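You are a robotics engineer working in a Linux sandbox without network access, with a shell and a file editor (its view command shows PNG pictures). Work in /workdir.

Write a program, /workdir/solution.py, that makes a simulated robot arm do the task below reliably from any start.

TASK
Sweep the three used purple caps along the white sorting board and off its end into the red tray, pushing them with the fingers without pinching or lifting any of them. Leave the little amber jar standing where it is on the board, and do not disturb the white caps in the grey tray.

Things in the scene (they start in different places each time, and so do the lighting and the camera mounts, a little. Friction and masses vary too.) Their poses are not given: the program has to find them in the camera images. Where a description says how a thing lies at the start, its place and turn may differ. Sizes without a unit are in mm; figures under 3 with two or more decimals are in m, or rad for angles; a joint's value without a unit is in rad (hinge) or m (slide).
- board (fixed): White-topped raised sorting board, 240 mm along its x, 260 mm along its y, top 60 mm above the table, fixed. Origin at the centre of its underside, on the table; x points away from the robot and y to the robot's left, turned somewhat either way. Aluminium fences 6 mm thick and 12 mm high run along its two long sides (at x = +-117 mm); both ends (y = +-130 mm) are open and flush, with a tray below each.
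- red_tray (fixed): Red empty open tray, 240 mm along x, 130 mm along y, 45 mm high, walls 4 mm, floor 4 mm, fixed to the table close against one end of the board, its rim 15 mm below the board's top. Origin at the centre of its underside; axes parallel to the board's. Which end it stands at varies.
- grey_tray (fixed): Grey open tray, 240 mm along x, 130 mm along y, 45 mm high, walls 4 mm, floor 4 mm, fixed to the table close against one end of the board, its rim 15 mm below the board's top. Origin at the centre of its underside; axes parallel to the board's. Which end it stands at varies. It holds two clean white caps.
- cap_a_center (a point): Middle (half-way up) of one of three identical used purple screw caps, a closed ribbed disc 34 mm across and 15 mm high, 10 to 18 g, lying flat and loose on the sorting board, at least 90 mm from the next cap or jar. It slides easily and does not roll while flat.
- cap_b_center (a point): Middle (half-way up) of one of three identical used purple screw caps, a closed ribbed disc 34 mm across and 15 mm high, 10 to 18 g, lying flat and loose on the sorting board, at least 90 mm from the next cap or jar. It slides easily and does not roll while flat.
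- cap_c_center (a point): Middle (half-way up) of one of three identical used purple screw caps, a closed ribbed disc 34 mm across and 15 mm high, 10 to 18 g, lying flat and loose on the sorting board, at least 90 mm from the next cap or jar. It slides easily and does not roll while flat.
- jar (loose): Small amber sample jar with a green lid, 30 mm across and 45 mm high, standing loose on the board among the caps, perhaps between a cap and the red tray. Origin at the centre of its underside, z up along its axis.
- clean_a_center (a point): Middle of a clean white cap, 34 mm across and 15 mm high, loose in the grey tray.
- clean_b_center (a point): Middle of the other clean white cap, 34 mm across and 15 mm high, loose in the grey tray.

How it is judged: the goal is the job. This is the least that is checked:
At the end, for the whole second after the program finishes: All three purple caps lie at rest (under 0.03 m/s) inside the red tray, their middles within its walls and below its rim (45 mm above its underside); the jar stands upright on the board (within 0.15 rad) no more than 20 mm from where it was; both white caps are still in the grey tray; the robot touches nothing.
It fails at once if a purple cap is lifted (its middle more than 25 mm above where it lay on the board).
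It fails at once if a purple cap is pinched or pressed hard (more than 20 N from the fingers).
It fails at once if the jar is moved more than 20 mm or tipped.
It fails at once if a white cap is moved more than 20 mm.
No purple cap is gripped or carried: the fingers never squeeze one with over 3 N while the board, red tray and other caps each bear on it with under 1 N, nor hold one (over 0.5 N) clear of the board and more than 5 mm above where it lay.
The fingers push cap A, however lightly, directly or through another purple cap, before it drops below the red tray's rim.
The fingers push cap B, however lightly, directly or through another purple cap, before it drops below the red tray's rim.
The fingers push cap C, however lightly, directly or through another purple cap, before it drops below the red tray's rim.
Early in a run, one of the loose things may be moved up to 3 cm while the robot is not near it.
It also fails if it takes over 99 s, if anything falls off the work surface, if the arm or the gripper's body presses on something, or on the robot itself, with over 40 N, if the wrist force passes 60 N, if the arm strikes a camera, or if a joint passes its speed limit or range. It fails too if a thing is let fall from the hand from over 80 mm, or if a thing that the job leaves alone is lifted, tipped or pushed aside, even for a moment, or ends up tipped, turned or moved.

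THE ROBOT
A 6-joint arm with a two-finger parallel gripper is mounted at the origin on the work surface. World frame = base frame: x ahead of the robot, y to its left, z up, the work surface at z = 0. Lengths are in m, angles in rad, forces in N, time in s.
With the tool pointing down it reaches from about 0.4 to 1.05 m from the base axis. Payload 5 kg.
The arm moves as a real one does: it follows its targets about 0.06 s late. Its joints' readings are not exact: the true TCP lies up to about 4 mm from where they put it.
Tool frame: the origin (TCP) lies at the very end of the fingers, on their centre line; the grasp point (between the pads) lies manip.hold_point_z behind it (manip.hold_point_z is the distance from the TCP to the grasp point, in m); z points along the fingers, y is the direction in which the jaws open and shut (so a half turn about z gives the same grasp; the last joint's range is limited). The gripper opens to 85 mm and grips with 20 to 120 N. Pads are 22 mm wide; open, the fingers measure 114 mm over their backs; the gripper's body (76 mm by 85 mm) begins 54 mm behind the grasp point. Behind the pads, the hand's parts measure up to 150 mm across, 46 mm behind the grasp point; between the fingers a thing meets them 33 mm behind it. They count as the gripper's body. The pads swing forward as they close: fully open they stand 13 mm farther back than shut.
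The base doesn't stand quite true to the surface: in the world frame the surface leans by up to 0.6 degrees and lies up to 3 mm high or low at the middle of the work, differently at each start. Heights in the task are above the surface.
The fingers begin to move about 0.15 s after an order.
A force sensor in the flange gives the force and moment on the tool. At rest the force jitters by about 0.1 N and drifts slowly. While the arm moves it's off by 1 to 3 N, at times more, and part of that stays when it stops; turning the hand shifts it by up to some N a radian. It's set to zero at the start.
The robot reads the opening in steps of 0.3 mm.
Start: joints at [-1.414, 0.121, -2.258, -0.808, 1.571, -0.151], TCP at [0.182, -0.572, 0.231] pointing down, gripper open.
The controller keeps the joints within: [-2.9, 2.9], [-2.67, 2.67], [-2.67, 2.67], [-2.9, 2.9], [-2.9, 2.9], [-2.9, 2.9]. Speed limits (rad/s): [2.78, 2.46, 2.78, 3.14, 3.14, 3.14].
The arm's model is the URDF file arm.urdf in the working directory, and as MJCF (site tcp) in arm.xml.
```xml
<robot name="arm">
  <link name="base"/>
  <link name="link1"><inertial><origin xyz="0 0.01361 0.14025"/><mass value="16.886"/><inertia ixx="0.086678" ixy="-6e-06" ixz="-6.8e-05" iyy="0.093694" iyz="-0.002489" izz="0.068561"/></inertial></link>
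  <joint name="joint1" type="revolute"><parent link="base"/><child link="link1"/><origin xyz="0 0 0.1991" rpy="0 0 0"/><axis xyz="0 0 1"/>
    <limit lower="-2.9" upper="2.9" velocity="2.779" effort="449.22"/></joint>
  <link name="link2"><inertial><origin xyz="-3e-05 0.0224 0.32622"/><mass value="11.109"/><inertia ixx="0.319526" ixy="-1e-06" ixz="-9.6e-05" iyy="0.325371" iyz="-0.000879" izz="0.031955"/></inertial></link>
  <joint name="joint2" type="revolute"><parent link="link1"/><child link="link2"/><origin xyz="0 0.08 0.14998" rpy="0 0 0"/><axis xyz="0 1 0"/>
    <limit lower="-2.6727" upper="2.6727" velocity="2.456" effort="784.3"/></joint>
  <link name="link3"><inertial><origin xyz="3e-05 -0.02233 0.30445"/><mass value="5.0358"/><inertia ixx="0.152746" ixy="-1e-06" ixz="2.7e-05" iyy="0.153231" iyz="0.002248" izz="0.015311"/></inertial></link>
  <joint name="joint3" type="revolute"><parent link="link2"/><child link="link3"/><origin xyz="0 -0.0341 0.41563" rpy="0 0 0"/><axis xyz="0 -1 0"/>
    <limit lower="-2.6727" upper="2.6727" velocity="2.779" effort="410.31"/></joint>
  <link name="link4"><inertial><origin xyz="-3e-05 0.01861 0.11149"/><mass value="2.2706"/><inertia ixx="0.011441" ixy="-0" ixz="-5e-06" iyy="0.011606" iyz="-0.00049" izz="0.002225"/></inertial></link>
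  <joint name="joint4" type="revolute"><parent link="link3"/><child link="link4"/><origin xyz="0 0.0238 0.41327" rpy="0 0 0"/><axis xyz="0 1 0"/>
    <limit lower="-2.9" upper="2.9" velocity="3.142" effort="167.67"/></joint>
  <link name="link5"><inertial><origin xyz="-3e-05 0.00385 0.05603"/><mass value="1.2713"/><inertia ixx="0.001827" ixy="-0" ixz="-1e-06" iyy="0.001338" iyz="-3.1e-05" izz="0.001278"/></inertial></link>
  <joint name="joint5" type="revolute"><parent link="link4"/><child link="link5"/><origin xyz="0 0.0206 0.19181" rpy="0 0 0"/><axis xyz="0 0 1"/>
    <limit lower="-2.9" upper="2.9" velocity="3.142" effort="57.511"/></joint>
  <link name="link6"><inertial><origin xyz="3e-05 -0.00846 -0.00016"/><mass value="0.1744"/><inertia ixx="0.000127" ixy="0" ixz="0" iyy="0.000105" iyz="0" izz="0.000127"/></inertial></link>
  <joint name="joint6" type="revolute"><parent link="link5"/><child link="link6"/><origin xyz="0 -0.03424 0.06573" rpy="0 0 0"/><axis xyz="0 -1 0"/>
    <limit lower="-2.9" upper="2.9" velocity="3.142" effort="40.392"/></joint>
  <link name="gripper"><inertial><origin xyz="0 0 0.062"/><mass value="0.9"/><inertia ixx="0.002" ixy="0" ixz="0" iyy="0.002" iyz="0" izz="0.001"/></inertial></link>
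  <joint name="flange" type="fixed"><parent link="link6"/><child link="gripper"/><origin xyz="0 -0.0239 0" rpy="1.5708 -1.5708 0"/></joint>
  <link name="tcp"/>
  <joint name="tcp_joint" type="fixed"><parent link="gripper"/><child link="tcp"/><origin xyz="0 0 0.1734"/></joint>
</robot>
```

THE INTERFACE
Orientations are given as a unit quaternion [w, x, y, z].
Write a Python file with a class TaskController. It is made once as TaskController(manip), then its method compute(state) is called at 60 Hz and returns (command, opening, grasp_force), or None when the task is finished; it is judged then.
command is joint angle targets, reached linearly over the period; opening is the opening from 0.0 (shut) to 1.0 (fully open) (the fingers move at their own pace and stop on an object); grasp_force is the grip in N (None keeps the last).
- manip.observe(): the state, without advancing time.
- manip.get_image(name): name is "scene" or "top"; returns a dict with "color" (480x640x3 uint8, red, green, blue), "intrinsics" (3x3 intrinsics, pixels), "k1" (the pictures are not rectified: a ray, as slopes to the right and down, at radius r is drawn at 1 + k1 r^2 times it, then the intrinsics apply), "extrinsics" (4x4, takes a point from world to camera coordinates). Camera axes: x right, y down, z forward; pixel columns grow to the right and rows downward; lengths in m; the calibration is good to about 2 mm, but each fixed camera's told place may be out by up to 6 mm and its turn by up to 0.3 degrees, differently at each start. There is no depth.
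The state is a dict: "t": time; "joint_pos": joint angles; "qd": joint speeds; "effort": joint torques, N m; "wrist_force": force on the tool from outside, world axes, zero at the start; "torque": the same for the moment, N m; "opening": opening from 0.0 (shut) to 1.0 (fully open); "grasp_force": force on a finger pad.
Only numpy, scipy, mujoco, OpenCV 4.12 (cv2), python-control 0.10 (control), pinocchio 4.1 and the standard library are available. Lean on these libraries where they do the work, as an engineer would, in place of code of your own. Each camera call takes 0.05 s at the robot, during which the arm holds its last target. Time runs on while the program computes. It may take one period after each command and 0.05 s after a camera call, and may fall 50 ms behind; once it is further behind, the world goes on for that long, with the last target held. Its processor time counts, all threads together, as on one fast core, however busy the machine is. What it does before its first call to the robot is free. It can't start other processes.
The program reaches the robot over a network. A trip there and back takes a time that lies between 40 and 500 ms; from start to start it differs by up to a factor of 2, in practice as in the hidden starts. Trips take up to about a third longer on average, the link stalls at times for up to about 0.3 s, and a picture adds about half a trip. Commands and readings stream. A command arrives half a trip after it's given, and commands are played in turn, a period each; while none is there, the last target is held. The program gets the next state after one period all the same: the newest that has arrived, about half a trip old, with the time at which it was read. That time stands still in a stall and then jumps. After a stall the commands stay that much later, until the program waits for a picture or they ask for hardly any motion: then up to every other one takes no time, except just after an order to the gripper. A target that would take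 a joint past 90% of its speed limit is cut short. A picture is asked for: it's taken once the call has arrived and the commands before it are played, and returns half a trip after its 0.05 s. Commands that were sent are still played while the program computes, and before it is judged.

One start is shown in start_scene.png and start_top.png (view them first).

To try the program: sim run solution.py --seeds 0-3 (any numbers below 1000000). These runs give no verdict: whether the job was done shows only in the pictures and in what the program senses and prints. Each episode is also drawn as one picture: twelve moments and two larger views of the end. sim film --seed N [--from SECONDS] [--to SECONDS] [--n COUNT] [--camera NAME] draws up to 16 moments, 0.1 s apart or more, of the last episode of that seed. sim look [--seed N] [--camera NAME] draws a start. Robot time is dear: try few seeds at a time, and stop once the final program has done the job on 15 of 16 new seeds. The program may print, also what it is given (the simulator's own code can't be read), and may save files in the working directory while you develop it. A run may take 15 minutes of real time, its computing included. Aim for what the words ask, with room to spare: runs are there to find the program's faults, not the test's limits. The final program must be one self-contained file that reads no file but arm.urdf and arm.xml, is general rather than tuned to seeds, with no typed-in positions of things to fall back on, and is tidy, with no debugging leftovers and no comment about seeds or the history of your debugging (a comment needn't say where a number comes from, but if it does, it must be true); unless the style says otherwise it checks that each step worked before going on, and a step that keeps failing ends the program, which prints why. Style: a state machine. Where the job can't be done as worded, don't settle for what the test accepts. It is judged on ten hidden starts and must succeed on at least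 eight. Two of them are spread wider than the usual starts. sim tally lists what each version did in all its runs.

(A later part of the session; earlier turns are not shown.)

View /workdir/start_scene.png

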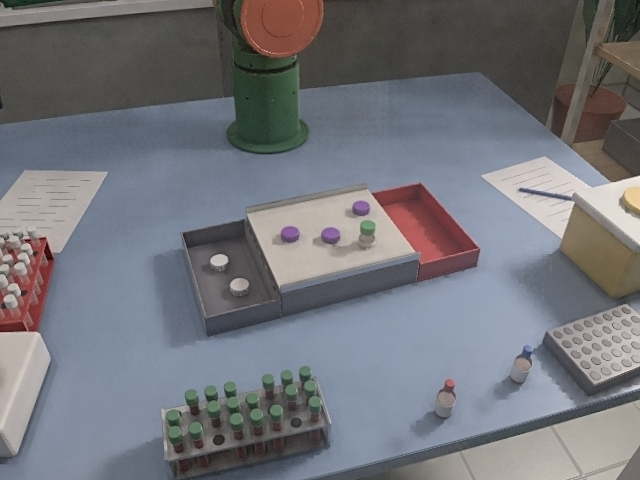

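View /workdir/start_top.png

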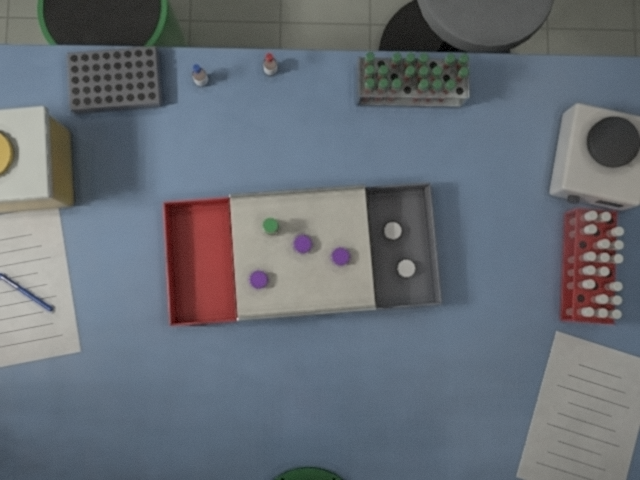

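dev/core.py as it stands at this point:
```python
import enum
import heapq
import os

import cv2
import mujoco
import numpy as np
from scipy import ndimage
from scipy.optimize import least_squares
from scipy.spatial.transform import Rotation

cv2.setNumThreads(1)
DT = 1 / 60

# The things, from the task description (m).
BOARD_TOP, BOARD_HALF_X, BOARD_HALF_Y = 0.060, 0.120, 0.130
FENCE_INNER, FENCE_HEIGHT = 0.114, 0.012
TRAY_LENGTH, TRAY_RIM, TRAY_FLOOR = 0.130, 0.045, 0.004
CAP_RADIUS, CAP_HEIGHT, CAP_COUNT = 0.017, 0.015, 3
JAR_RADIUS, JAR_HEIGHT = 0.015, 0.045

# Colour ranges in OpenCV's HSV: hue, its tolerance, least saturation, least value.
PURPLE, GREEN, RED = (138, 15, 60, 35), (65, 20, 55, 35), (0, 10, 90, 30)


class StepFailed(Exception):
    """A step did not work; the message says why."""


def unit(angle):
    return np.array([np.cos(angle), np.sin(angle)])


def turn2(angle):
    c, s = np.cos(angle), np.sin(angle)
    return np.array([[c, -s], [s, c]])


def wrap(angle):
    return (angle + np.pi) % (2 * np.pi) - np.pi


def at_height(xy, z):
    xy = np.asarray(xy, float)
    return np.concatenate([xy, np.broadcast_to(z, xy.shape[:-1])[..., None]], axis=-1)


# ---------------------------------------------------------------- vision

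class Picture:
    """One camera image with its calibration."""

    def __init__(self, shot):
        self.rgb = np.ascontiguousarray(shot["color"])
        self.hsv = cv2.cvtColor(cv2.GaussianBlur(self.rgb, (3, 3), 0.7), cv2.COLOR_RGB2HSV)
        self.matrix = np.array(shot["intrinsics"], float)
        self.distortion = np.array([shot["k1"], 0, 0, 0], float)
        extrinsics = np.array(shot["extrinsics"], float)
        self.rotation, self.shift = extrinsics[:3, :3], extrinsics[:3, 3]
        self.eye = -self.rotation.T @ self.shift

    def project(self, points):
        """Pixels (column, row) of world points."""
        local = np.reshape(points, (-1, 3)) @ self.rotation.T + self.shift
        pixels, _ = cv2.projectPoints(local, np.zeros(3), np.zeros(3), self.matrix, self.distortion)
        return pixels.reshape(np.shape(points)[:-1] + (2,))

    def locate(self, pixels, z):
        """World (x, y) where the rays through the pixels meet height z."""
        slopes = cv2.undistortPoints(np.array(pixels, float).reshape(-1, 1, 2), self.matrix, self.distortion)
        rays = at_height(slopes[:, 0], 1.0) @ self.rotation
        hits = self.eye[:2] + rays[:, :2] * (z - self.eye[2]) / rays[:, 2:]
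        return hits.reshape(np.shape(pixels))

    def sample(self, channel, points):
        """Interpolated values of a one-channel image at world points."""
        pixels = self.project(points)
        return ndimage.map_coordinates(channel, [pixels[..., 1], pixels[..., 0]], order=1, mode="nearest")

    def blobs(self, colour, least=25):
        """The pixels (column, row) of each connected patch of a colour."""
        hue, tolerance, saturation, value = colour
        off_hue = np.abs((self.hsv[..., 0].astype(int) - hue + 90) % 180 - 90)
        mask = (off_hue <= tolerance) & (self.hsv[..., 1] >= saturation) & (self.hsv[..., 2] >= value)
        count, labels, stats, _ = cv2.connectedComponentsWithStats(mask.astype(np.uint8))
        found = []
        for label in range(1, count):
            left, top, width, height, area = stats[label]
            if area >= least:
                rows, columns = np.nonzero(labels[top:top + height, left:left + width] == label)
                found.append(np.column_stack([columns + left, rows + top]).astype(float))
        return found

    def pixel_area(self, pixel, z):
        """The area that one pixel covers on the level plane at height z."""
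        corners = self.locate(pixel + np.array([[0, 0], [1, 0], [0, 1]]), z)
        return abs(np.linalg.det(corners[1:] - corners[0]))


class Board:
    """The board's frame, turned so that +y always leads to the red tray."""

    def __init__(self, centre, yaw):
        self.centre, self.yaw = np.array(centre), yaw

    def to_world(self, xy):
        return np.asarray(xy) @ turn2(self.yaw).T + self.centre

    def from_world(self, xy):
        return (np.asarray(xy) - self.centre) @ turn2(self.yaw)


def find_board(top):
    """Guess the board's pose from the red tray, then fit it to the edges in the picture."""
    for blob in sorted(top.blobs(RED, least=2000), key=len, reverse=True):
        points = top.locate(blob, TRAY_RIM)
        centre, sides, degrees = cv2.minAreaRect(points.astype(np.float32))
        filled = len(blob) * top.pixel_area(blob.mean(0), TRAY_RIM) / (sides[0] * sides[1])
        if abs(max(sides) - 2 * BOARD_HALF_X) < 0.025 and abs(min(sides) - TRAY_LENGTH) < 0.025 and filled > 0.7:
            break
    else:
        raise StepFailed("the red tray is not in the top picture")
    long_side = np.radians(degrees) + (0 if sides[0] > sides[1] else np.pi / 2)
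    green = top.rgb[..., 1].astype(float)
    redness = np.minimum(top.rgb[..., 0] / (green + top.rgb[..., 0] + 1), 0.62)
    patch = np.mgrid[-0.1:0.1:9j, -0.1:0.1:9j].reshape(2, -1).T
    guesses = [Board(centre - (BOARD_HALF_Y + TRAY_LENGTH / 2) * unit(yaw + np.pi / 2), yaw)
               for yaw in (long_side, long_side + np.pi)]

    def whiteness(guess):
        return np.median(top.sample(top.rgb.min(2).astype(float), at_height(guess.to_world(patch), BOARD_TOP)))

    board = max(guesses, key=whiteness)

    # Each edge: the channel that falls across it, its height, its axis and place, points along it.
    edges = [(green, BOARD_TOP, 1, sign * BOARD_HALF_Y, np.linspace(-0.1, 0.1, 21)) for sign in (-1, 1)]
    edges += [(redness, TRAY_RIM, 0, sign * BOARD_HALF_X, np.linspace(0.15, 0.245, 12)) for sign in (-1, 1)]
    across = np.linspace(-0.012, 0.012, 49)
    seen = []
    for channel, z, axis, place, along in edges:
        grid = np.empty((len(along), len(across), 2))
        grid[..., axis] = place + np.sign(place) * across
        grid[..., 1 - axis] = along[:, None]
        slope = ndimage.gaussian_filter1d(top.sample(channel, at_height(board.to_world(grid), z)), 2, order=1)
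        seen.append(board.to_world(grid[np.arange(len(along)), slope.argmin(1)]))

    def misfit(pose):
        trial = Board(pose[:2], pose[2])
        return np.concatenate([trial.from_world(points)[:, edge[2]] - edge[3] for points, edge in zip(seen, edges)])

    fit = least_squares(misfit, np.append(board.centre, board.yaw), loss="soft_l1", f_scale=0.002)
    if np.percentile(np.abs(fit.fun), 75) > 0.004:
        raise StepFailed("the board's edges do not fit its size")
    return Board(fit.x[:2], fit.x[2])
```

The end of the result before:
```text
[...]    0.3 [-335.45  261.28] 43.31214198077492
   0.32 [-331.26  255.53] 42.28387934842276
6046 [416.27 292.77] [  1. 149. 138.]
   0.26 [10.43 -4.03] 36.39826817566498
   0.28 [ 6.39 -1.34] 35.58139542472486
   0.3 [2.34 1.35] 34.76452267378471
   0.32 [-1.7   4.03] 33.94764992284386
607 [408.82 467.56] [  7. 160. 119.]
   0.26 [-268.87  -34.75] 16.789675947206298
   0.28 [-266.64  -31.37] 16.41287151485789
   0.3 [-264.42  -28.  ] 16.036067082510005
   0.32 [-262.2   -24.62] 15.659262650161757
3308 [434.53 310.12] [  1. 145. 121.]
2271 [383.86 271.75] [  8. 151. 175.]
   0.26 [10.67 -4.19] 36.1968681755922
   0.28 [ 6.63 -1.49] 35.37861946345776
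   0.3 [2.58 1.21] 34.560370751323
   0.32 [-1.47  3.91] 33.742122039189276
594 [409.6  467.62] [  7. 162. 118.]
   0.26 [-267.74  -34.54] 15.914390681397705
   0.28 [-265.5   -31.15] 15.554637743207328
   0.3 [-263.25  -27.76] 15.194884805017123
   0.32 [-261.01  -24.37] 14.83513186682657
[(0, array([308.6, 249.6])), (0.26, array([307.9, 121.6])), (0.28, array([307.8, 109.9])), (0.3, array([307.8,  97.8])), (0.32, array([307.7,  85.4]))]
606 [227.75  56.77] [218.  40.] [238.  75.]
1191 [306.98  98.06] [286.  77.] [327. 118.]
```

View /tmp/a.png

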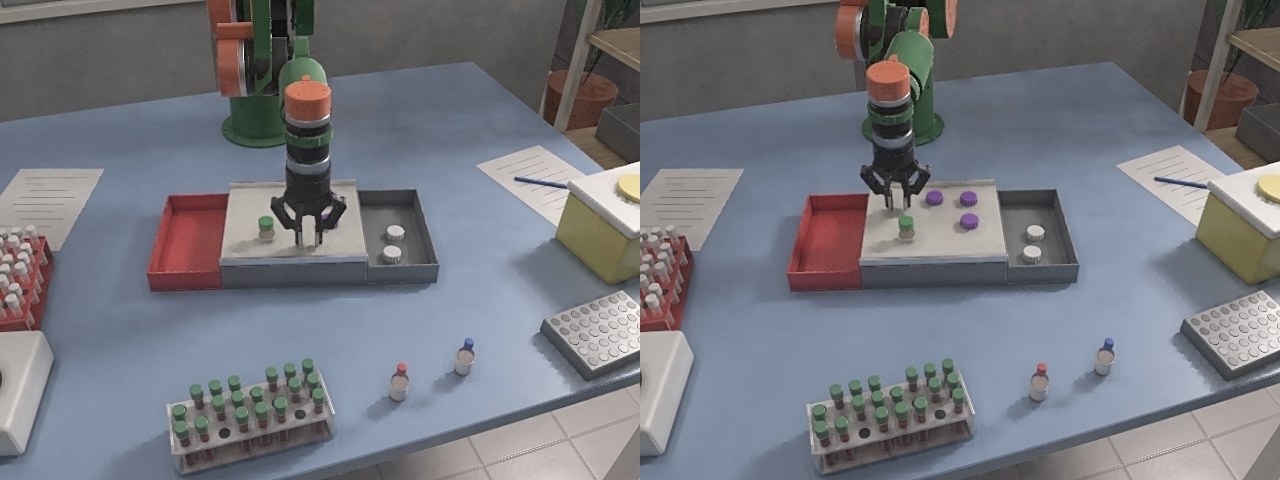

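```bash
cd /workdir; cat > solution.py <<'E'
"""Sweep the three purple caps off the sorting board into the red tray.

The fingers stand a little apart, too close to go round a cap, and form a cradle that
centres the cap while pushing it. The top camera finds the board, the caps and the jar.
One light touch gives the board's height, and the wrist as the top camera sees it gives
the offset between camera and arm. Each cap is then steered along a planned route that
keeps cap and hand clear of the jar, the fences and the other caps.
"""
import collections
import enum

import cv2
import mujoco
import numpy as np
from scipy import ndimage, sparse
from scipy.optimize import least_squares
from scipy.sparse.csgraph import dijkstra
from scipy.spatial.transform import Rotation

cv2.setNumThreads(1)

DT = 1 / 60
LATEST_PUSH_START, LATEST_LOOK = 87.0, 95.0
MAX_FAILURES = 3

# The things (m).
BOARD_TOP, BOARD_HALF_X, BOARD_HALF_Y = 0.060, 0.120, 0.130
FENCE_INNER = 0.114
TRAY_LENGTH, TRAY_RIM, TRAY_FLOOR = 0.130, 0.045, 0.004
CAP_RADIUS, CAP_HEIGHT, CAP_COUNT = 0.017, 0.015, 3
JAR_RADIUS, JAR_HEIGHT, LID_MIDDLE = 0.015, 0.045, 0.039

# Colours in OpenCV's HSV: hue, its tolerance, least saturation, least value.
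PURPLE, GREEN, RED = (138, 15, 55, 35), (65, 20, 50, 35), (0, 10, 90, 30)

# The hand (m).
FULL_GAP, GAP, GRIP_FORCE = 0.085, 0.019, 20.0
PAD_HALF_WIDTH, PAD_THICKNESS = 0.011, 0.0075
SEAT = PAD_HALF_WIDTH + np.sqrt(CAP_RADIUS ** 2 - (GAP / 2) ** 2)  # TCP to a cradled cap's middle
STANDOFF = 0.009  # the fingers come down this far short of the cap
COVER_BEHIND_TCP, COVER_RADIUS = 0.300, 0.034  # the round orange cover on the wrist
# Rectangles round the hand: distance behind the TCP, half size along tool x and along tool y.
HAND_SECTIONS = ((0.000, 0.011, 0.024), (0.014, 0.011, 0.024), (0.030, 0.011, 0.024), (0.042, 0.014, 0.041),
                 (0.047, 0.020, 0.041), (0.060, 0.020, 0.050), (0.073, 0.038, 0.057))

# Closer to the base than this, the elbow stays in range only if the hand leans outward.
UPRIGHT_RADIUS, LEAN_PER_METRE, LEAST_RADIUS = 0.474, 3.7, 0.345
WRIST_TURN_LIMIT = 2.75

# Heights of the fingertips above the board (m).
TRAVEL_HEIGHT, CREEP_HEIGHT, PROBE_START, SKIM_HEIGHT = 0.075, 0.018, 0.009, 0.0035
BOARD_SLOPE = 0.010  # the board may rise by this much per metre from where it was touched
PARK_RADIUS, PARK_SWING = 0.50, 0.80

# Contact with the board is stiff, so the probe's target stays just ahead of the measured pose.
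PROBE_SPEED, PROBE_LEAD = 0.0013, 0.00045
TOUCH_FORCE, TOUCH_CONFIRMED, BUMP_FORCE = 3.0, 5.0, 9.0

# Tool speed (m/s), speed of any joint and speed of the springy shoulder joint (rad/s).
Pace = collections.namedtuple("Pace", "tool joint shoulder")
TRAVEL, VERTICAL = Pace(0.50, 2.0, 0.50), Pace(0.12, 1.0, 0.35)
CREEP, SWEEP = Pace(0.02, 0.5, 0.07), Pace(0.075, 1.1, 0.06)
# Two moving averages, each about one period of the shoulder's ringing, which they cancel.
SMOOTHING = np.convolve(np.ones(32) / 32, np.ones(24) / 24)


class StepFailed(Exception):
    """A step did not work; the message says why."""


def unit(angle):
    return np.stack([np.cos(angle), np.sin(angle)], axis=-1)


def turn2(angle):
    c, s = np.cos(angle), np.sin(angle)
    return np.array([[c, -s], [s, c]])


def at_height(xy, z):
    xy = np.asarray(xy, float)
    return np.concatenate([xy, np.full(xy.shape[:-1] + (1,), z)], axis=-1)


# ---------------------------------------------------------------- vision

class Picture:
    """One camera image with its calibration."""

    def __init__(self, shot):
        self.rgb = np.ascontiguousarray(shot["color"])
        self.hsv = cv2.cvtColor(cv2.GaussianBlur(self.rgb, (3, 3), 0.7), cv2.COLOR_RGB2HSV)
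        self.matrix = np.array(shot["intrinsics"], float)
        self.distortion = np.array([shot["k1"], 0, 0, 0], float)
        extrinsics = np.array(shot["extrinsics"], float)
        self.rotation, self.shift = extrinsics[:3, :3], extrinsics[:3, 3]
        self.eye = -self.rotation.T @ self.shift

    def project(self, points):
        """Pixels (column, row) of world points."""
        local = np.reshape(points, (-1, 3)) @ self.rotation.T + self.shift
        pixels, _ = cv2.projectPoints(local, np.zeros(3), np.zeros(3), self.matrix, self.distortion)
        return pixels.reshape(np.shape(points)[:-1] + (2,))

    def locate(self, pixels, z):
        """World (x, y) where the rays through the pixels meet height z."""
        slopes = cv2.undistortPoints(np.array(pixels, float).reshape(-1, 1, 2), self.matrix, self.distortion)
        rays = at_height(slopes[:, 0], 1.0) @ self.rotation
        hits = self.eye[:2] + rays[:, :2] * (z - self.eye[2]) / rays[:, 2:]
        return hits.reshape(np.shape(pixels))

    def sample(self, channel, points):
        """Interpolated values of a one-channel image at world points."""
        pixels = self.project(points)
        return ndimage.map_coordinates(channel, [pixels[..., 1], pixels[..., 0]], order=1, mode="nearest")

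    def mask(self, colour):
        hue, tolerance, saturation, value = colour
        off_hue = np.abs((self.hsv[..., 0].astype(int) - hue + 90) % 180 - 90)
        return ((off_hue <= tolerance) & (self.hsv[..., 1] >= saturation) & (self.hsv[..., 2] >= value)).astype(np.uint8)

    def area(self, blob, z):
        """The area that a blob covers on the level plane at height z."""
        corners = self.locate(blob.mean(0) + np.array([[0, 0], [1, 0], [0, 1]]), z)
        return len(blob) * abs(np.linalg.det(corners[1:] - corners[0]))


def blobs(mask, least):
    """The pixels (column, row) of each connected patch with at least so many of them."""
    count, labels, stats, _ = cv2.connectedComponentsWithStats(mask)
    found = []
    for label in range(1, count):
        left, top, width, height, area = stats[label]
        if area >= least:
            rows, columns = np.nonzero(labels[top:top + height, left:left + width] == label)
            found.append(np.column_stack([columns + left, rows + top]).astype(float))
    return found


class Board:
    """The board's frame, turned so that +y always leads to the red tray."""

    def __init__(self, centre, yaw):
        self.centre, self.yaw = np.array(centre), yaw

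    def to_world(self, xy):
        return np.asarray(xy) @ turn2(self.yaw).T + self.centre

    def from_world(self, xy):
        return (np.asarray(xy) - self.centre) @ turn2(self.yaw)


def on_board(xy):
    return abs(xy[0]) < BOARD_HALF_X and abs(xy[1]) < BOARD_HALF_Y + 0.001


def guess_board(top):
    """A rough pose of the board: on the whiter side of the red tray."""
    for blob in blobs(top.mask(RED), 2000):
        centre, sides, degrees = cv2.minAreaRect(top.locate(blob, TRAY_RIM).astype(np.float32))
        misfit = max(abs(max(sides) - 2 * BOARD_HALF_X), abs(min(sides) - TRAY_LENGTH))
        if misfit < 0.025 and top.area(blob, TRAY_RIM) > 0.7 * sides[0] * sides[1]:
            break
    else:
        raise StepFailed("the red tray is not in the top picture")
    long_side = np.radians(degrees) + (0 if sides[0] > sides[1] else np.pi / 2)
    guesses = [Board(centre - (BOARD_HALF_Y + TRAY_LENGTH / 2) * unit(yaw + np.pi / 2), yaw)
               for yaw in (long_side, long_side + np.pi)]
    whiteness = top.rgb.min(2).astype(float)
    patch = np.mgrid[-0.1:0.1:9j, -0.1:0.1:9j].reshape(2, -1).T
    return max(guesses, key=lambda guess: np.median(top.sample(whiteness, at_height(guess.to_world(patch), BOARD_TOP))))


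def find_board(top):
    """Fit the board's pose to its two ends and to the red tray's two sides."""
    guess = guess_board(top)
    red, green = top.rgb[..., 0].astype(float), top.rgb[..., 1].astype(float)
    redness = np.minimum(red / (red + green + 1), 0.62)
    # Each edge: the channel that falls outward across it, its height, its axis and place, points along it.
    edges = [(green, BOARD_TOP, 1, sign * BOARD_HALF_Y, np.linspace(-0.1, 0.1, 21)) for sign in (-1, 1)]
    edges += [(redness, TRAY_RIM, 0, sign * BOARD_HALF_X, np.linspace(0.15, 0.245, 12)) for sign in (-1, 1)]
    across = np.linspace(-0.012, 0.012, 49)
    seen = []
    for channel, z, axis, place, along in edges:
        grid = np.empty((len(along), len(across), 2))
        grid[..., axis] = place + np.sign(place) * across
        grid[..., 1 - axis] = along[:, None]
        grid = guess.to_world(grid)
        slope = ndimage.gaussian_filter1d(top.sample(channel, at_height(grid, z)), 2, order=1)
        seen.append((grid[np.arange(len(along)), slope.argmin(1)], axis, place))

    def misfit(pose):
        trial = Board(pose[:2], pose[2])
        return np.concatenate([trial.from_world(points)[:, axis] - place for points, axis, place in seen])

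    fit = least_squares(misfit, np.append(guess.centre, guess.yaw), loss="soft_l1", f_scale=0.002)
    if np.percentile(np.abs(fit.fun), 75) > 0.005:
        raise StepFailed("the board's edges do not fit its size")
    return Board(fit.x[:2], fit.x[2])


# Places in the board's frame: the jar, caps on the board, caps in the red tray, caps near but in neither.
Layout = collections.namedtuple("Layout", "jar caps binned strays")


def find_layout(top, board):
    """Find the jar and the purple caps."""
    lid_z, cap_z, tray_z = BOARD_TOP + LID_MIDDLE, BOARD_TOP + CAP_HEIGHT / 2, TRAY_FLOOR + CAP_HEIGHT / 2
    lids = [board.from_world(top.locate(blob.mean(0), lid_z)) for blob in blobs(top.mask(GREEN), 60)]
    lids = [lid for lid in lids if on_board(lid)]
    if len(lids) != 1:
        raise StepFailed(f"{len(lids)} green lids are seen on the board instead of one")
    layout = Layout(lids[0], [], [], [])
    for blob in blobs(top.mask(PURPLE), 30):
        share = top.area(blob, cap_z) / (np.pi * CAP_RADIUS ** 2)
        count = int(np.clip(share + 0.7, 1, CAP_COUNT))  # caps that touch make one blob
        _, _, middles = cv2.kmeans(blob.astype(np.float32), count, None,
                                   (cv2.TERM_CRITERIA_MAX_ITER, 20, 0), 3, cv2.KMEANS_PP_CENTERS)
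        for middle in middles:
            high, low = (board.from_world(top.locate(middle, z)) for z in (cap_z, tray_z))
            if on_board(high):
                if share > 0.4:
                    layout.caps.append(high)
            elif abs(low[0]) < BOARD_HALF_X and BOARD_HALF_Y < low[1] < BOARD_HALF_Y + TRAY_LENGTH:
                layout.binned.append(low)
            elif share > 0.4 and np.linalg.norm(low) < 0.4:
                layout.strays.append(low)
    return layout


def something_moved(before, after, board):
    """Whether cap or lid colour shows on the board where it did not before; the arm can only hide it."""
    for colour, height in ((PURPLE, CAP_HEIGHT / 2), (GREEN, LID_MIDDLE)):
        fresh = after.mask(colour) > cv2.dilate(before.mask(colour), np.ones((3, 3), np.uint8))
        for blob in blobs(fresh.astype(np.uint8), 20):
            if on_board(board.from_world(after.locate(blob.mean(0), BOARD_TOP + height))):
                return True
    return False


def find_camera_offset(top, cover):
    """Where the top camera sees the wrist cover, less where the joints put it."""
    column, row = np.round(top.project(cover)).astype(int)
    hue = int(np.median(top.hsv[row - 5:row + 6, column - 5:column + 6, 0]))
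    disc = cv2.getStructuringElement(cv2.MORPH_ELLIPSE, (25, 25))
    for blob in blobs(cv2.morphologyEx(top.mask((hue, 3, 90, 70)), cv2.MORPH_OPEN, disc), 500):
        offset = top.locate(blob.mean(0), cover[2]) - cover[:2]
        radius = np.sqrt(top.area(blob, cover[2]) / np.pi)
        if np.linalg.norm(offset) < 0.022 and abs(radius - COVER_RADIUS) < 0.004:
            return offset
    raise StepFailed("the wrist cover is not where it should be in the top picture")


# ---------------------------------------------------------------- arm

# The TCP stands `behind` short of (x, y) along the tool's x axis, which points along `yaw`,
# so that changing yaw alone swings the fingers round a cap. z is the lowest fingertip corner.
Pose = collections.namedtuple("Pose", "x y z yaw behind")


def lean_at(radius):
    return LEAN_PER_METRE * np.maximum(UPRIGHT_RADIUS - radius, 0)


class Arm:
    """Kinematics and smooth joint trajectories."""

    def __init__(self):
        self.model = mujoco.MjModel.from_xml_path("arm.xml")
        self.data = mujoco.MjData(self.model)

    def forward(self, joints):
        self.data.qpos[:] = joints
        mujoco.mj_kinematics(self.model, self.data)
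        return self.data.site("tcp").xpos.copy(), self.data.site("tcp").xmat.reshape(3, 3).copy()

    def pose(self, joints):
        position, rotation = self.forward(joints)
        return Pose(*position[:2], position[2] - self.tip_drop(rotation), np.arctan2(rotation[1, 0], rotation[0, 0]), 0.0)

    @staticmethod
    def tip_drop(rotation):
        """How far the lowest fingertip corner lies below the TCP."""
        return np.abs(rotation[2, :2]) @ (PAD_HALF_WIDTH, GAP / 2 + PAD_THICKNESS)

    def inverse(self, pose, joints):
        """The joint angles for a pose, starting from nearby ones."""
        xy = np.array(pose[:2]) - pose.behind * unit(pose.yaw)
        radius = np.linalg.norm(xy)
        lean = Rotation.from_rotvec(lean_at(radius) / radius * np.array([-xy[1], xy[0], 0]))
        rotation = (lean * Rotation.from_euler("xz", [np.pi, pose.yaw])).as_matrix()
        position = np.append(xy, pose.z + self.tip_drop(rotation))
        jacobian = np.zeros((6, 6))
        for _ in range(20):
            at, facing = self.forward(joints)
            error = np.append(position - at, cv2.Rodrigues(rotation @ facing.T)[0])
            if np.abs(error).max() < 2e-6:
                if np.all(np.abs(joints) < self.model.jnt_range[:, 1] - 0.01):
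                    return joints
                break
            mujoco.mj_comPos(self.model, self.data)
            mujoco.mj_jacSite(self.model, self.data, jacobian[:3], jacobian[3:], self.model.site("tcp").id)
            joints = joints + np.linalg.solve(jacobian, error)
        raise StepFailed(f"the arm cannot reach {position.round(3)}")

    def trajectory(self, joints, start, legs):
        """Joint targets, one per period, along straight (pose, pace) legs, and the pose each stands for."""
        times, path, poses = [0.0], [joints], [start]
        for goal, pace in legs:
            origin = np.array(poses[-1])
            change = np.array(goal) - origin
            length = np.linalg.norm(change[:3])
            steps = int(max(length / 0.008, abs(change[3]) / 0.08)) + 1
            for step in range(1, steps + 1):
                poses.append(Pose(*(origin + change * step / steps)))
                path.append(self.inverse(poses[-1], path[-1]))
                moved = np.abs(path[-1] - path[-2])
                times.append(times[-1] + max(length / steps / pace.tool, moved.max() / pace.joint,
                                             moved[1] / pace.shoulder, 1e-4))
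        span = len(SMOOTHING)
        ticks = np.arange(-span + 1, times[-1] / DT + span) * DT
        smooth = np.column_stack([np.convolve(np.interp(ticks, times, column), SMOOTHING, "valid")
                                  for column in np.hstack([path, poses]).T])
        return [(row[:6], Pose(*row[6:])) for row in smooth]


# ---------------------------------------------------------------- planning

# Clearances (m): the least that is allowed, and that beyond which more is of no use.
JAR_ROOM, CAP_ROOM, FENCE_ROOM, OVERLAP_ROOM = (0.006, 0.024), (0.004, 0.012), (0.004, 0.014), (0.002, 0.005)
# A route's cost is its length in m, plus these.
RISK_COST, TURN_COST, LANDING_RISK_COST, RESTART_COST, CROWDED_EXIT_COST = 12.0, 0.05, 0.3, 1.0, 0.04
GRID = 0.004
FOLLOW_THROUGH = 0.03  # how far past the board's end the push goes on
STEPS = np.array([np.rint(turn2(quarter * np.pi / 2) @ step) for quarter in range(4)
                  for step in ((1, 0), (3, 1), (3, 2), (1, 1), (2, 3), (1, 3))], int)
HEADINGS = np.arctan2(STEPS[:, 1], STEPS[:, 0])

# Rows of (x, y, heading) for the cap in the board's frame; whether it ends in the tray.
Route = collections.namedtuple("Route", "cost points drops")


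def risk(clearance, room):
    """0 with ample clearance, rising to 1 at the least allowed, and infinite below that."""
    least, ample = room
    return np.where(clearance < least, np.inf, np.clip((ample - clearance) / (ample - least), 0, 1) ** 2)


class Hand:
    """The room that the hand has with its fingertips on the board, for arrays of places and headings."""

    def __init__(self, x, y, heading, board):
        self.x, self.y, self.cos, self.sin = x, y, np.cos(heading), np.sin(heading)
        base_x, base_y = board.from_world(np.zeros(2))
        self.radius = np.hypot(x - base_x, y - base_y)
        self.lean = np.sin(lean_at(self.radius))
        # The hand's shift per metre of height, ahead and sideways.
        self.ahead, self.aside = self.own_axes((x - base_x) * self.lean / self.radius,
                                               (y - base_y) * self.lean / self.radius)
        self.tcp_height = (SKIM_HEIGHT + np.abs(self.ahead) * PAD_HALF_WIDTH
                           + np.abs(self.aside) * (GAP / 2 + PAD_THICKNESS))

    def own_axes(self, x, y):
        return x * self.cos + y * self.sin, y * self.cos - x * self.sin

    def clearance(self, place, radius, height):
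        """The distance to an upright cylinder that stands on the board."""
        ahead, aside = self.own_axes(place[0] - self.x, place[1] - self.y)
        least = np.inf
        for back, half_x, half_y in HAND_SECTIONS:
            if back < height + 0.03:
                u, v = ahead - back * self.ahead, aside - back * self.aside
                near_u, near_v = np.clip(u, -half_x, half_x), np.clip(v, -half_y, half_y)
                beside = np.sqrt((u - near_u) ** 2 + (v - near_v) ** 2) - radius
                above = (self.tcp_height + back * (1 - self.lean ** 2 / 2)
                         - near_u * self.ahead - near_v * self.aside - height)
                least = np.minimum(least, np.maximum(beside, above))
        return least

    def fence_clearance(self):
        _, half_x, half_y = HAND_SECTIONS[0]
        return FENCE_INNER - np.abs(self.x) - half_x * np.abs(self.cos) - half_y * np.abs(self.sin)

    def overlap(self):
        """How far the higher of the two pushing corners reaches below a cap's top."""
        return CAP_HEIGHT - (self.tcp_height - self.ahead * PAD_HALF_WIDTH + np.abs(self.aside) * GAP / 2)

    def risk(self, jar, caps):
        total = np.where(self.radius < LEAST_RADIUS, np.inf, 0)
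        total += risk(self.clearance(jar, JAR_RADIUS, JAR_HEIGHT), JAR_ROOM)
        total += risk(self.fence_clearance(), FENCE_ROOM) + risk(self.overlap(), OVERLAP_ROOM)
        for cap in caps:
            total += risk(self.clearance(cap, CAP_RADIUS, CAP_HEIGHT), CAP_ROOM)
        return total


def choose_touch_spot(layout, board):
    """A free place near the lane of the cap closest to the base, where the height matters most."""
    x, y = np.mgrid[-0.08:0.08:33j, -0.095:0.095:39j].reshape(2, -1)
    hand = Hand(x, y, 0.0, board)
    room = np.minimum(hand.fence_clearance(), hand.clearance(layout.jar, JAR_RADIUS, JAR_HEIGHT + 0.02))
    for cap in layout.caps:
        room = np.minimum(room, hand.clearance(cap, CAP_RADIUS, CAP_HEIGHT))
    room[hand.radius < LEAST_RADIUS + 0.03] = 0
    nearest = min(layout.caps, key=lambda cap: np.linalg.norm(board.to_world(cap)))
    best = np.argmax(np.minimum(room, 0.028) - 0.05 * np.hypot(x - nearest[0], y - max(nearest[1], 0)))
    if room[best] < 0.015:
        raise StepFailed("there is no free place on the board to touch")
    return np.array([x[best], y[best]])


def pushed_cap_risk(x, y, start, jar, others):
    """The risk to the pushed cap itself; where it starts too close to a thing, it may get no closer."""
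    def clearances(x, y):
        yield FENCE_INNER - CAP_RADIUS - np.abs(x), FENCE_ROOM
        yield np.hypot(x - jar[0], y - jar[1]) - CAP_RADIUS - JAR_RADIUS, JAR_ROOM
        for other in others:
            yield np.hypot(x - other[0], y - other[1]) - 2 * CAP_RADIUS, CAP_ROOM

    total = np.where(y < min(start[1], -BOARD_HALF_Y + CAP_RADIUS) - 1e-6, np.inf, 0)
    for (clearance, (least, ample)), (at_start, _) in zip(clearances(x, y), clearances(*start)):
        total = total + risk(clearance, (min(least, at_start - 1e-4), ample))
    return total


def plan_route(index, layout, board):
    """The cheapest way to the tray for one cap, up to where the hand must first lift; None if there is none.

    The search runs over the cap's place and the hand's heading. The hand can push straight ahead,
    swing round the cap, or lift and come down again behind it on another side.
    """
    start = layout.caps[index]
    others = layout.caps[:index] + layout.caps[index + 1:]
    xs, ys = (middle + GRID * np.arange(np.floor((low - middle) / GRID), (high - middle) / GRID + 1)
              for middle, low, high in ((start[0], -0.1, 0.1), (start[1], -BOARD_HALF_Y, BOARD_HALF_Y + 0.015)))
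    heading, x, y = HEADINGS[:, None, None], xs[None, :, None], ys[None, None, :]

    def hand_risk(behind):
        return Hand(x - behind * np.cos(heading), y - behind * np.sin(heading), heading, board).risk(layout.jar, others)

    pushing = hand_risk(SEAT) + pushed_cap_risk(x, y, start, layout.jar, others)
    slanting_off = (y > max(start[1], BOARD_HALF_Y - 0.015) + 1e-6) & (np.sin(heading) < 0.8)
    pushing = pushing + np.where(slanting_off, np.inf, 0)
    landing = pushing + hand_risk(SEAT + STANDOFF)

    down = np.arange(pushing.size).reshape(pushing.shape)
    lifted = np.broadcast_to(pushing.size + down[0], down.shape)
    weight = 1 + RISK_COST * pushing
    edges = [(lifted, down, 1e-3 + LANDING_RISK_COST * landing), (down, lifted, RESTART_COST + pushing)]
    for h, (dx, dy) in enumerate(STEPS):
        here = h, slice(max(-dx, 0), len(xs) - max(dx, 0)), slice(max(-dy, 0), len(ys) - max(dy, 0))
        there = h, slice(max(dx, 0), len(xs) - max(-dx, 0)), slice(max(dy, 0), len(ys) - max(-dy, 0))
        edges.append((down[here], down[there], GRID * np.hypot(dx, dy) * (weight[here] + weight[there]) / 2))
        angle = (HEADINGS[h] - HEADINGS[h - 1]) % (2 * np.pi)
        swing = TURN_COST * angle * (weight[h] + weight[h - 1]) / 2
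        edges += [(down[h], down[h - 1], swing), (down[h - 1], down[h], swing)]
    tails, heads, costs = (np.concatenate([edge[part].ravel() for edge in edges]) for part in range(3))
    free, size = np.isfinite(costs), lifted.max() + 1
    graph = sparse.csr_matrix((costs[free], (tails[free], heads[free])), shape=(size, size))
    source = lifted[0, np.abs(xs - start[0]).argmin(), np.abs(ys - start[1]).argmin()]
    reached, parents = dijkstra(graph, indices=source, return_predecessors=True)

    # A way out counts only if its straight follow-through is free as well.
    totals = reached[:pushing.size].reshape(down.shape) + np.where(y > BOARD_HALF_Y + 0.001, 0, np.inf)
    end_x, end_y = x + FOLLOW_THROUGH * np.cos(heading), y + FOLLOW_THROUGH * np.sin(heading)
    totals += LANDING_RISK_COST * (risk(FENCE_INNER - CAP_RADIUS - np.abs(end_x), (0, 0.015))
                                   + hand_risk(SEAT - FOLLOW_THROUGH))
    for cap in layout.binned:
        totals += CROWDED_EXIT_COST * (np.hypot(end_x - cap[0], end_y - cap[1]) < 2 * CAP_RADIUS)
    if not np.isfinite(totals.min()):
        return None
    chain = [totals.argmin()]
    while parents[chain[0]] != source:
        chain.insert(0, parents[chain[0]])
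    lifts = np.flatnonzero(np.array(chain) >= pushing.size)
    drops = len(lifts) == 0
    h, i, j = np.unravel_index(chain if drops else chain[:lifts[0]], down.shape)
    points = np.column_stack([xs[i], ys[j], np.unwrap(HEADINGS[h])])
    if drops:
        points = np.vstack([points, points[-1] + np.append(FOLLOW_THROUGH * unit(points[-1, 2]), 0)])
    return Route(totals.min(), points, drops)


# ---------------------------------------------------------------- state machine

class State(enum.Enum):
    INSPECT = "looking at the board"
    TOUCH = "feeling for the board's height"
    ALIGN = "aligning the camera with the arm"
    PLAN = "planning a push"
    APPROACH = "putting the fingers behind a cap"
    PUSH = "pushing a cap"
    WITHDRAW = "moving the arm out of view"
    CONFIRM = "checking the tray"
    DONE = "done"
    FAILED = "failed"


class TaskController:
    """Each state's handler yields once per control period and returns the next state."""

    def __init__(self, manip):
        self.manip = manip
        self.arm = Arm()
        self.handlers = {State.INSPECT: self.inspect, State.TOUCH: self.touch, State.ALIGN: self.align,
                         State.PLAN: self.plan, State.APPROACH: self.approach, State.PUSH: self.push,
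                         State.WITHDRAW: self.withdraw, State.CONFIRM: self.confirm}
        self.failures = collections.Counter()
        self.forces = collections.deque(maxlen=60)
        self.reading = self.joints = self.pose = None
        self.parked = True
        self.seen_board = None  # as the top camera has it
        self.board = None  # as the arm has it
        self.aligned = False
        self.touched = None  # the point of the board's top that the fingers touched
        self.layout = self.side_view = self.route = None
        self.pushed = False
        self.machine = self.run()

    def compute(self, state):
        self.reading = state
        self.forces.append(np.array(state["wrist_force"]))
        if self.joints is None:
            self.joints = np.array(state["joint_pos"])
            self.pose = self.arm.pose(self.joints)
        try:
            next(self.machine)
        except StopIteration:
            return None
        return self.joints, GAP / FULL_GAP, GRIP_FORCE

    def run(self):
        state = State.INSPECT
        while state not in (State.DONE, State.FAILED):
            try:
                state = yield from self.handlers[state]()
            except StepFailed as problem:
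                state = State.WITHDRAW if self.may_retry(state, problem) else State.FAILED
        if not self.parked and self.failures[State.WITHDRAW] == 0:
            yield from self.withdraw()

    def may_retry(self, state, problem):
        self.failures[state] += 1
        retry = self.failures[state] < MAX_FAILURES and self.reading["t"] < LATEST_LOOK
        print(f"{'Trying again' if retry else 'Giving up'} after {state.value}: {problem}.")
        return retry

    # ---- states

    def inspect(self):
        yield from self.hold(0.05)
        self.side_view, top = self.look("scene"), self.look("top")
        if self.seen_board is None:
            self.board = self.seen_board = find_board(top)
        before, self.layout = self.layout, find_layout(top, self.seen_board)
        if self.layout.strays:
            print("Giving up: a purple cap lies off the board and outside the red tray.")
            return State.FAILED
        if self.pushed:
            self.pushed = False
            problem = self.push_problem(before)
            if problem and not self.may_retry(State.PUSH, problem):
                return State.FAILED
        elif before is None and len(self.layout.caps) != CAP_COUNT:
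            count, self.layout = len(self.layout.caps), None
            raise StepFailed(f"{count} purple caps are seen on the board instead of {CAP_COUNT}")
        if not self.layout.caps:
            return State.CONFIRM
        return State.PLAN if self.aligned else State.TOUCH

    def touch(self):
        x, y = self.board.to_world(choose_touch_spot(self.layout, self.board))
        yaw = self.board.yaw + self.half_turns(np.array([[x, y]]), np.array([self.board.yaw])) * np.pi
        expected = BOARD_TOP if self.touched is None else self.touched[2] - PROBE_START / 2
        yield from self.come_down(Pose(x, y, expected + PROBE_START, yaw, 0.0))
        self.touched = np.array([x, y, (yield from self.probe(lowest=BOARD_TOP - PROBE_START - 0.002))])
        return State.ALIGN

    def align(self):
        top = self.look("top")
        position, rotation = self.arm.forward(self.manip.observe()["joint_pos"])
        offset = find_camera_offset(top, position - COVER_BEHIND_TCP * rotation[:, 2])
        self.board, self.aligned = Board(self.seen_board.centre - offset, self.seen_board.yaw), True
        yield
        return State.WITHDRAW

    def plan(self):
        if self.reading["t"] > LATEST_PUSH_START:
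            print(f"Giving up: time is short with {len(self.layout.caps)} purple cap(s) still on the board.")
            return State.FAILED
        routes = [plan_route(index, self.layout, self.board) for index in range(len(self.layout.caps))]
        routes = [route for route in routes if route is not None]
        if not routes:
            raise StepFailed("no cap can be reached without touching the jar, a fence or another cap")
        self.route = min(routes, key=lambda route: route.cost)
        yield
        return State.APPROACH

    def approach(self):
        first = self.route_poses()[0]
        yield from self.come_down(first._replace(behind=np.copysign(SEAT + STANDOFF, first.behind)))
        return State.PUSH

    def push(self):
        yield from self.move([(pose, SWEEP) for pose in self.route_poses()], guarded=True)
        self.pushed = True
        return State.WITHDRAW

    def withdraw(self):
        if not self.parked:
            high = BOARD_TOP + TRAVEL_HEIGHT
            if self.pose.z < high - 0.001:
                eased = self.pose._replace(z=self.pose.z + 0.004, behind=self.pose.behind * 1.15)
                yield from self.move([(eased, VERTICAL), (eased._replace(z=high), VERTICAL)])
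            middle = np.arctan2(*self.board.centre[::-1])
            swing = np.copysign(PARK_SWING, np.arctan2(self.pose.y, self.pose.x) - middle)
            x, y = PARK_RADIUS * unit(middle + swing)
            yaw = np.clip(self.pose.yaw, middle + swing - 2.2, middle + swing + 2.2)
            yield from self.move([(Pose(x, y, high, yaw, 0.0), TRAVEL)])
            self.parked = True
        return State.INSPECT

    def confirm(self):
        """With the board clear, wait until the caps are seen lying still in the tray."""
        while True:
            yield from self.hold(0.4)
            before, self.layout = self.layout, find_layout(self.look("top"), self.seen_board)
            binned = self.layout.binned
            if self.layout.caps or self.layout.strays or not binned:
                raise StepFailed("the caps are not all in the red tray")
            if len(binned) == len(before.binned) and all(
                    np.linalg.norm(np.array(before.binned) - cap, axis=1).min() < 0.002 for cap in binned):
                break
            if self.reading["t"] > LATEST_LOOK:
                raise StepFailed("a cap is still rolling in the red tray")
        print(f"Done: the board is clear and {len(binned)} of {CAP_COUNT} purple caps are seen at rest in the red tray.")
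        return State.DONE

    # ---- checks and motions

    def look(self, camera):
        return Picture(self.manip.get_image(camera))

    def push_problem(self, before):
        """What is wrong with the outcome of the last push, if anything."""
        if np.linalg.norm(self.layout.jar - before.jar) > 0.005:
            return "the jar has moved"
        if self.route.drops:
            return "the cap is still on the board" if len(self.layout.caps) >= len(before.caps) else None
        arrived = any(np.linalg.norm(cap - self.route.points[-1, :2]) < 0.012 for cap in self.layout.caps)
        return None if arrived else "the cap is not where it was pushed to"

    def half_turns(self, places, headings):
        """The number of half turns to add to the headings that keeps the last joint in range and turns it least."""
        bearings = np.arctan2(places[:, 1], places[:, 0])
        usable = [turns for turns in range(-6, 7)
                  if np.abs(bearings - 0.2 - headings - turns * np.pi).max() < WRIST_TURN_LIMIT]
        if not usable:
            raise StepFailed("the wrist cannot turn far enough for this route")
        return min(usable, key=lambda turns: abs(headings[0] + turns * np.pi - self.pose.yaw))

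    def route_poses(self):
        """The route as poses of the hand, skimming the board with the cap in the cradle."""
        places, headings = self.board.to_world(self.route.points[:, :2]), self.route.points[:, 2] + self.board.yaw
        turns = self.half_turns(places, headings)
        heights = self.touched[2] + SKIM_HEIGHT + BOARD_SLOPE * np.linalg.norm(places - self.touched[:2], axis=1)
        return [Pose(x, y, z, heading + turns * np.pi, -SEAT if turns % 2 else SEAT)
                for (x, y), z, heading in zip(places, heights, headings)]

    def force_change(self):
        """The wrist force less its recent level, which takes out the sensor's slow drift."""
        return self.forces[-1] - np.median(self.forces, axis=0)

    def hold(self, seconds):
        for _ in range(round(seconds / DT)):
            yield

    def move(self, legs, guarded=False):
        self.parked = False
        for self.joints, self.pose in self.arm.trajectory(self.joints, self.pose, legs):
            yield
            if guarded and np.linalg.norm(self.force_change()) > BUMP_FORCE:
                if self.touched is not None and self.force_change()[2] > BUMP_FORCE / 2:
                    self.touched[2] += 0.001
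                raise StepFailed("the fingers met something solid")

    def come_down(self, goal):
        """Travel to above a pose, check that nothing has moved since the last look, and descend."""
        yield from self.move([(goal._replace(z=BOARD_TOP + TRAVEL_HEIGHT), TRAVEL)])
        if something_moved(self.side_view, self.look("scene"), self.seen_board):
            raise StepFailed("something on the board has moved")
        self.forces.clear()
        yield from self.move([(goal._replace(z=goal.z + CREEP_HEIGHT - SKIM_HEIGHT), VERTICAL), (goal, CREEP)],
                             guarded=True)

    def set_height(self, z):
        self.pose = self.pose._replace(z=z)
        self.joints = self.arm.inverse(self.pose, self.joints)

    def probe(self, lowest):
        """Lower the fingers until they touch, ease off again, and return the height of the touch."""
        while self.pose.z > lowest:
            measured = self.arm.pose(self.reading["joint_pos"]).z
            if self.force_change()[2] > TOUCH_FORCE:
                level, peak = np.median(self.forces, axis=0)[2], 0.0
                for _ in range(40):
                    self.set_height(min(self.pose.z + 0.0001, measured + 0.002))
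                    yield
                    peak = max(peak, self.forces[-1][2] - level)
                if peak > TOUCH_CONFIRMED:
                    return measured
            elif measured - self.pose.z < PROBE_LEAD:
                self.set_height(self.pose.z - PROBE_SPEED * DT)
            yield
            if self.reading["t"] > LATEST_PUSH_START:
                break
        raise StepFailed("the fingers did not meet the board")
E
cat > dev/mc.py <<'E'
import sys,time;sys.path.insert(0,'/workdir')
from solution import *
from multiprocessing import Pool
arm=Arm()
def one(seed):
    r=np.random.default_rng(seed);wide=seed%4==0
    b=Board([r.uniform(.45 if wide else .47,.63),r.uniform(-.15,.15)],r.uniform(-.3,.3)+np.pi*r.integers(2))
    while 1:
        p=r.uniform(-1,1,(4,2))*[.07,.098];D=np.linalg.norm(p[:,None]-p,axis=2)+np.eye(4)
        if D.min()>.06:break
    dist=seed%2
    if dist:
      while 1:
        q=p.copy();q[r.integers(4)]+=r.uniform(.015,.03)*unit(r.uniform(0,7));D=np.linalg.norm(q[:,None]-q,axis=2)+np.eye(4)
        if D.min()>.036 and abs(q[:,0]).max()<.096 and abs(q[:,1]).max()<.12:p=q;break
    L=Layout(p[3],list(p[:3]),[],[]);n=0;T=0;cs=[];tp=0
    try:choose_touch_spot(L,b)
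    except StepFailed:return seed,'touch',0,0,0,0
    while L.caps and n<7:
        t=time.process_time();R=[(plan_route(i,L,b),i) for i in range(len(L.caps))];tp=max(tp,time.process_time()-t);R=[x for x in R if x[0]]
        if not R:return seed,'stuck',n,(1e3*np.array(L.caps)).round().tolist(),(1e3*L.jar).round().tolist(),np.linalg.norm(b.to_world(L.caps[0])).round(3)
        ro,i=min(R,key=lambda x:x[0].cost);n+=1;cs.append(ro.cost)
        c=TaskController(None);c.board=b;c.route=ro;c.touched=np.r_[b.centre,.06]
        q=np.array([-1.414,.121,-2.258,-.808,1.571,-.151]);c.pose=arm.pose(q)
        try:
            P=c.route_poses();f=P[0]._replace(behind=np.copysign(SEAT+STANDOFF,P[0].behind))
            q,po=arm.trajectory(q,c.pose,[(f._replace(z=.135),TRAVEL),(f,VERTICAL)])[-1]
            T+=len(arm.trajectory(q,po,[(x,SWEEP) for x in P]))/60
        except StepFailed as e:return seed,str(e),n,0,0,0
        if ro.drops:L.binned.append(ro.points[-1,:2]);L.caps.pop(i)
        else:L.caps[i]=ro.points[-1,:2]
    return seed,'ok' if not L.caps else 'loop',n,T,max(cs),tp
if __name__=='__main__':
    res=Pool(4).map(one,range(int(sys.argv[1])))
    for x in res:
        if x[1]!='ok':print(x)
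    a=np.array([x[2:] for x in res if x[1]=='ok']);print(len(a),np.percentile(a,[10,50,90,97,100],axis=0).round(2))
E
OMP_NUM_THREADS=1 OPENBLAS_NUM_THREADS=1 python dev/mc.py 400
```

```text
(13, 'stuck', 2, [[65.0, -75.0]], [7.0, -88.0], np.float64(0.556))
(20, 'stuck', 2, [[21.0, 72.0]], [65.0, 29.0], np.float64(0.54))
(29, 'stuck', 2, [[-6.0, -27.0]], [15.0, 22.0], np.float64(0.485))
(32, 'stuck', 2, [[68.0, -14.0]], [51.0, -75.0], np.float64(0.546))
(33, 'stuck', 2, [[-54.0, -31.0]], [4.0, -13.0], np.float64(0.496))
(35, 'stuck', 2, [[67.0, -28.0]], [22.0, -55.0], np.float64(0.596))
(36, 'stuck', 2, [[-11.0, 90.0]], [-1.0, 29.0], np.float64(0.527))
(41, 'stuck', 2, [[-38.0, -66.0]], [-54.0, -7.0], np.float64(0.571))
(45, 'stuck', 2, [[59.0, 17.0]], [1.0, 24.0], np.float64(0.506))
(47, 'stuck', 2, [[85.0, -47.0]], [35.0, 57.0], np.float64(0.674))
(49, 'stuck', 2, [[-93.0, -60.0]], [41.0, -90.0], np.float64(0.63))
(55, 'stuck', 2, [[12.0, 2.0]], [67.0, -25.0], np.float64(0.601))
(67, 'stuck', 1, [[-14.0, -36.0], [-61.0, -74.0]], [-5.0, -98.0], np.float64(0.555))
(70, 'stuck', 2, [[33.0, 43.0]], [-14.0, 5.0], np.float64(0.578))
(75, 'stuck', 2, [[-49.0, 89.0]], [8.0, 67.0], np.float64(0.447))
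(76, 'stuck', 2, [[67.0, 61.0]], [26.0, 9.0], np.float64(0.541))
(83, 'stuck', 2, [[-18.0, 55.0]], [21.0, 77.0], np.float64(0.505))
(87, 'stuck', 2, [[-63.0, -81.0]], [-63.0, -20.0], np.float64(0.657))
(90, 'stuck', 2, [[-65.0, -61.0]], [-11.0, -90.0], np.float64(0.465))
(91, 'stuck', 2, [[77.0, -73.0]], [23.0, -46.0], np.float64(0.462))
(99, 'stuck', 2, [[38.0, 89.0]], [1.0, 55.0], np.float64(0.518))
(101, 'stuck', 2, [[-16.0, -23.0]], [6.0, -80.0], np.float64(0.613))
(104, 'stuck', 2, [[-49.0, -67.0]], [-31.0, -8.0], np.float64(0.541))
(107, 'stuck', 1, [[-45.0, -71.0], [6.0, -48.0]], [-30.0, -7.0], np.float64(0.535))
(108, 'stuck', 2, [[59.0, -74.0]], [60.0, -14.0], np.float64(0.646))
(113, 'stuck', 2, [[-54.0, 58.0]], [-2.0, 22.0], np.float64(0.442))
(115, 'stuck', 2, [[32.0, -13.0]], [77.0, -46.0], np.float64(0.615))
(118, 'stuck', 2, [[-70.0, 98.0]], [-28.0, 42.0], np.float64(0.676))
(119, 'stuck', 0, [[42.0, 51.0], [-51.0, -53.0], [16.0, 22.0]], [-63.0, 77.0], np.float64(0.592))
(123, 'stuck', 2, [[-1.0, -50.0]], [-45.0, -92.0], np.float64(0.598))
(139, 'stuck', 2, [[-93.0, -49.0]], [1.0, -14.0], np.float64(0.435))
(140, 'stuck', 2, [[67.0, 72.0]], [25.0, 27.0], np.float64(0.639))
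(141, 'stuck', 2, [[34.0, 44.0]], [-7.0, 74.0], np.float64(0.555))
(147, 'stuck', 2, [[33.0, 72.0]], [-27.0, 66.0], np.float64(0.601))
(149, 'stuck', 1, [[3.0, -17.0], [-38.0, -51.0]], [17.0, -81.0], np.float64(0.486))
(156, 'stuck', 2, [[61.0, 46.0]], [64.0, -15.0], np.float64(0.557))
(161, 'stuck', 2, [[82.0, -30.0]], [28.0, 50.0], np.float64(0.622))
(167, 'stuck', 2, [[41.0, 15.0]], [-4.0, 45.0], np.float64(0.449))
(169, 'stuck', 2, [[3.0, -17.0]], [-57.0, -28.0], np.float64(0.552))
(175, 'stuck', 2, [[12.0, -8.0]], [60.0, -21.0], np.float64(0.57))
(194, 'stuck', 2, [[62.0, -16.0]], [66.0, -76.0], np.float64(0.673))
(201, 'stuck', 1, [[23.0, -12.0], [56.0, -39.0]], [-55.0, 71.0], np.float64(0.606))
(207, 'the wrist cannot turn far enough for this route', 2, 0, 0, 0)
(215, 'the wrist cannot turn far enough for this route', 3, 0, 0, 0)
(235, 'the wrist cannot turn far enough for this route', 2, 0, 0, 0)
(250, 'stuck', 2, [[57.0, 91.0]], [-12.0, 81.0], np.float64(0.426))
(256, 'stuck', 2, [[-67.0, -65.0]], [-59.0, -3.0], np.float64(0.538))
(275, 'stuck', 2, [[-91.0, 60.0]], [-21.0, -20.0], np.float64(0.689))
(276, 'stuck', 2, [[-26.0, -73.0]], [-65.0, -26.0], np.float64(0.636))
(279, 'stuck', 2, [[58.0, 10.0]], [39.0, -48.0], np.float64(0.546))
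(287, 'stuck', 1, [[46.0, 42.0], [67.0, -77.0]], [48.0, -19.0], np.float64(0.669))
(289, 'stuck', 1, [[-38.0, -49.0], [-58.0, -87.0]], [43.0, 28.0], np.float64(0.585))
(290, 'stuck', 2, [[35.0, -96.0]], [50.0, -36.0], np.float64(0.59))
(299, 'stuck', 0, [[-1.0, 91.0], [-43.0, -7.0], [-43.0, 85.0]], [38.0, 14.0], np.float64(0.611))
(305, 'stuck', 2, [[-51.0, -63.0]], [10.0, -70.0], np.float64(0.649))
(313, 'stuck', 2, [[-89.0, 34.0]], [35.0, 12.0], np.float64(0.665))
(325, 'stuck', 2, [[31.0, 5.0]], [51.0, -52.0], np.float64(0.516))
(331, 'stuck', 1, [[57.0, -5.0], [-33.0, -80.0]], [10.0, -37.0], np.float64(0.583))
(335, 'stuck', 2, [[-78.0, -74.0]], [-43.0, 69.0], np.float64(0.613))
(340, 'stuck', 2, [[20.0, 73.0]], [62.0, 30.0], np.float64(0.594))
(363, 'stuck', 1, [[25.0, 59.0], [53.0, 90.0]], [-27.0, -75.0], np.float64(0.601))
(377, 'stuck', 1, [[69.0, -79.0], [-10.0, -31.0]], [49.0, -13.0], np.float64(0.468))
(379, 'stuck', 2, [[-92.0, 29.0]], [64.0, -94.0], np.float64(0.491))
(383, 'stuck', 1, [[46.0, 56.0], [43.0, -40.0]], [9.0, 8.0], np.float64(0.534))
(386, 'stuck', 2, [[0.0, -81.0]], [8.0, -20.0], np.float64(0.534))
(397, 'stuck', 2, [[87.0, -52.0]], [-50.0, 2.0], np.float64(0.471))
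334 [[ 3.    8.9   0.21  0.15]
 [ 3.   12.01  0.37  0.16]
 [ 3.   17.17  0.86  0.18]
 [ 3.   21.15  1.15  0.19]
 [ 3.   26.83  1.82  0.21]]
```

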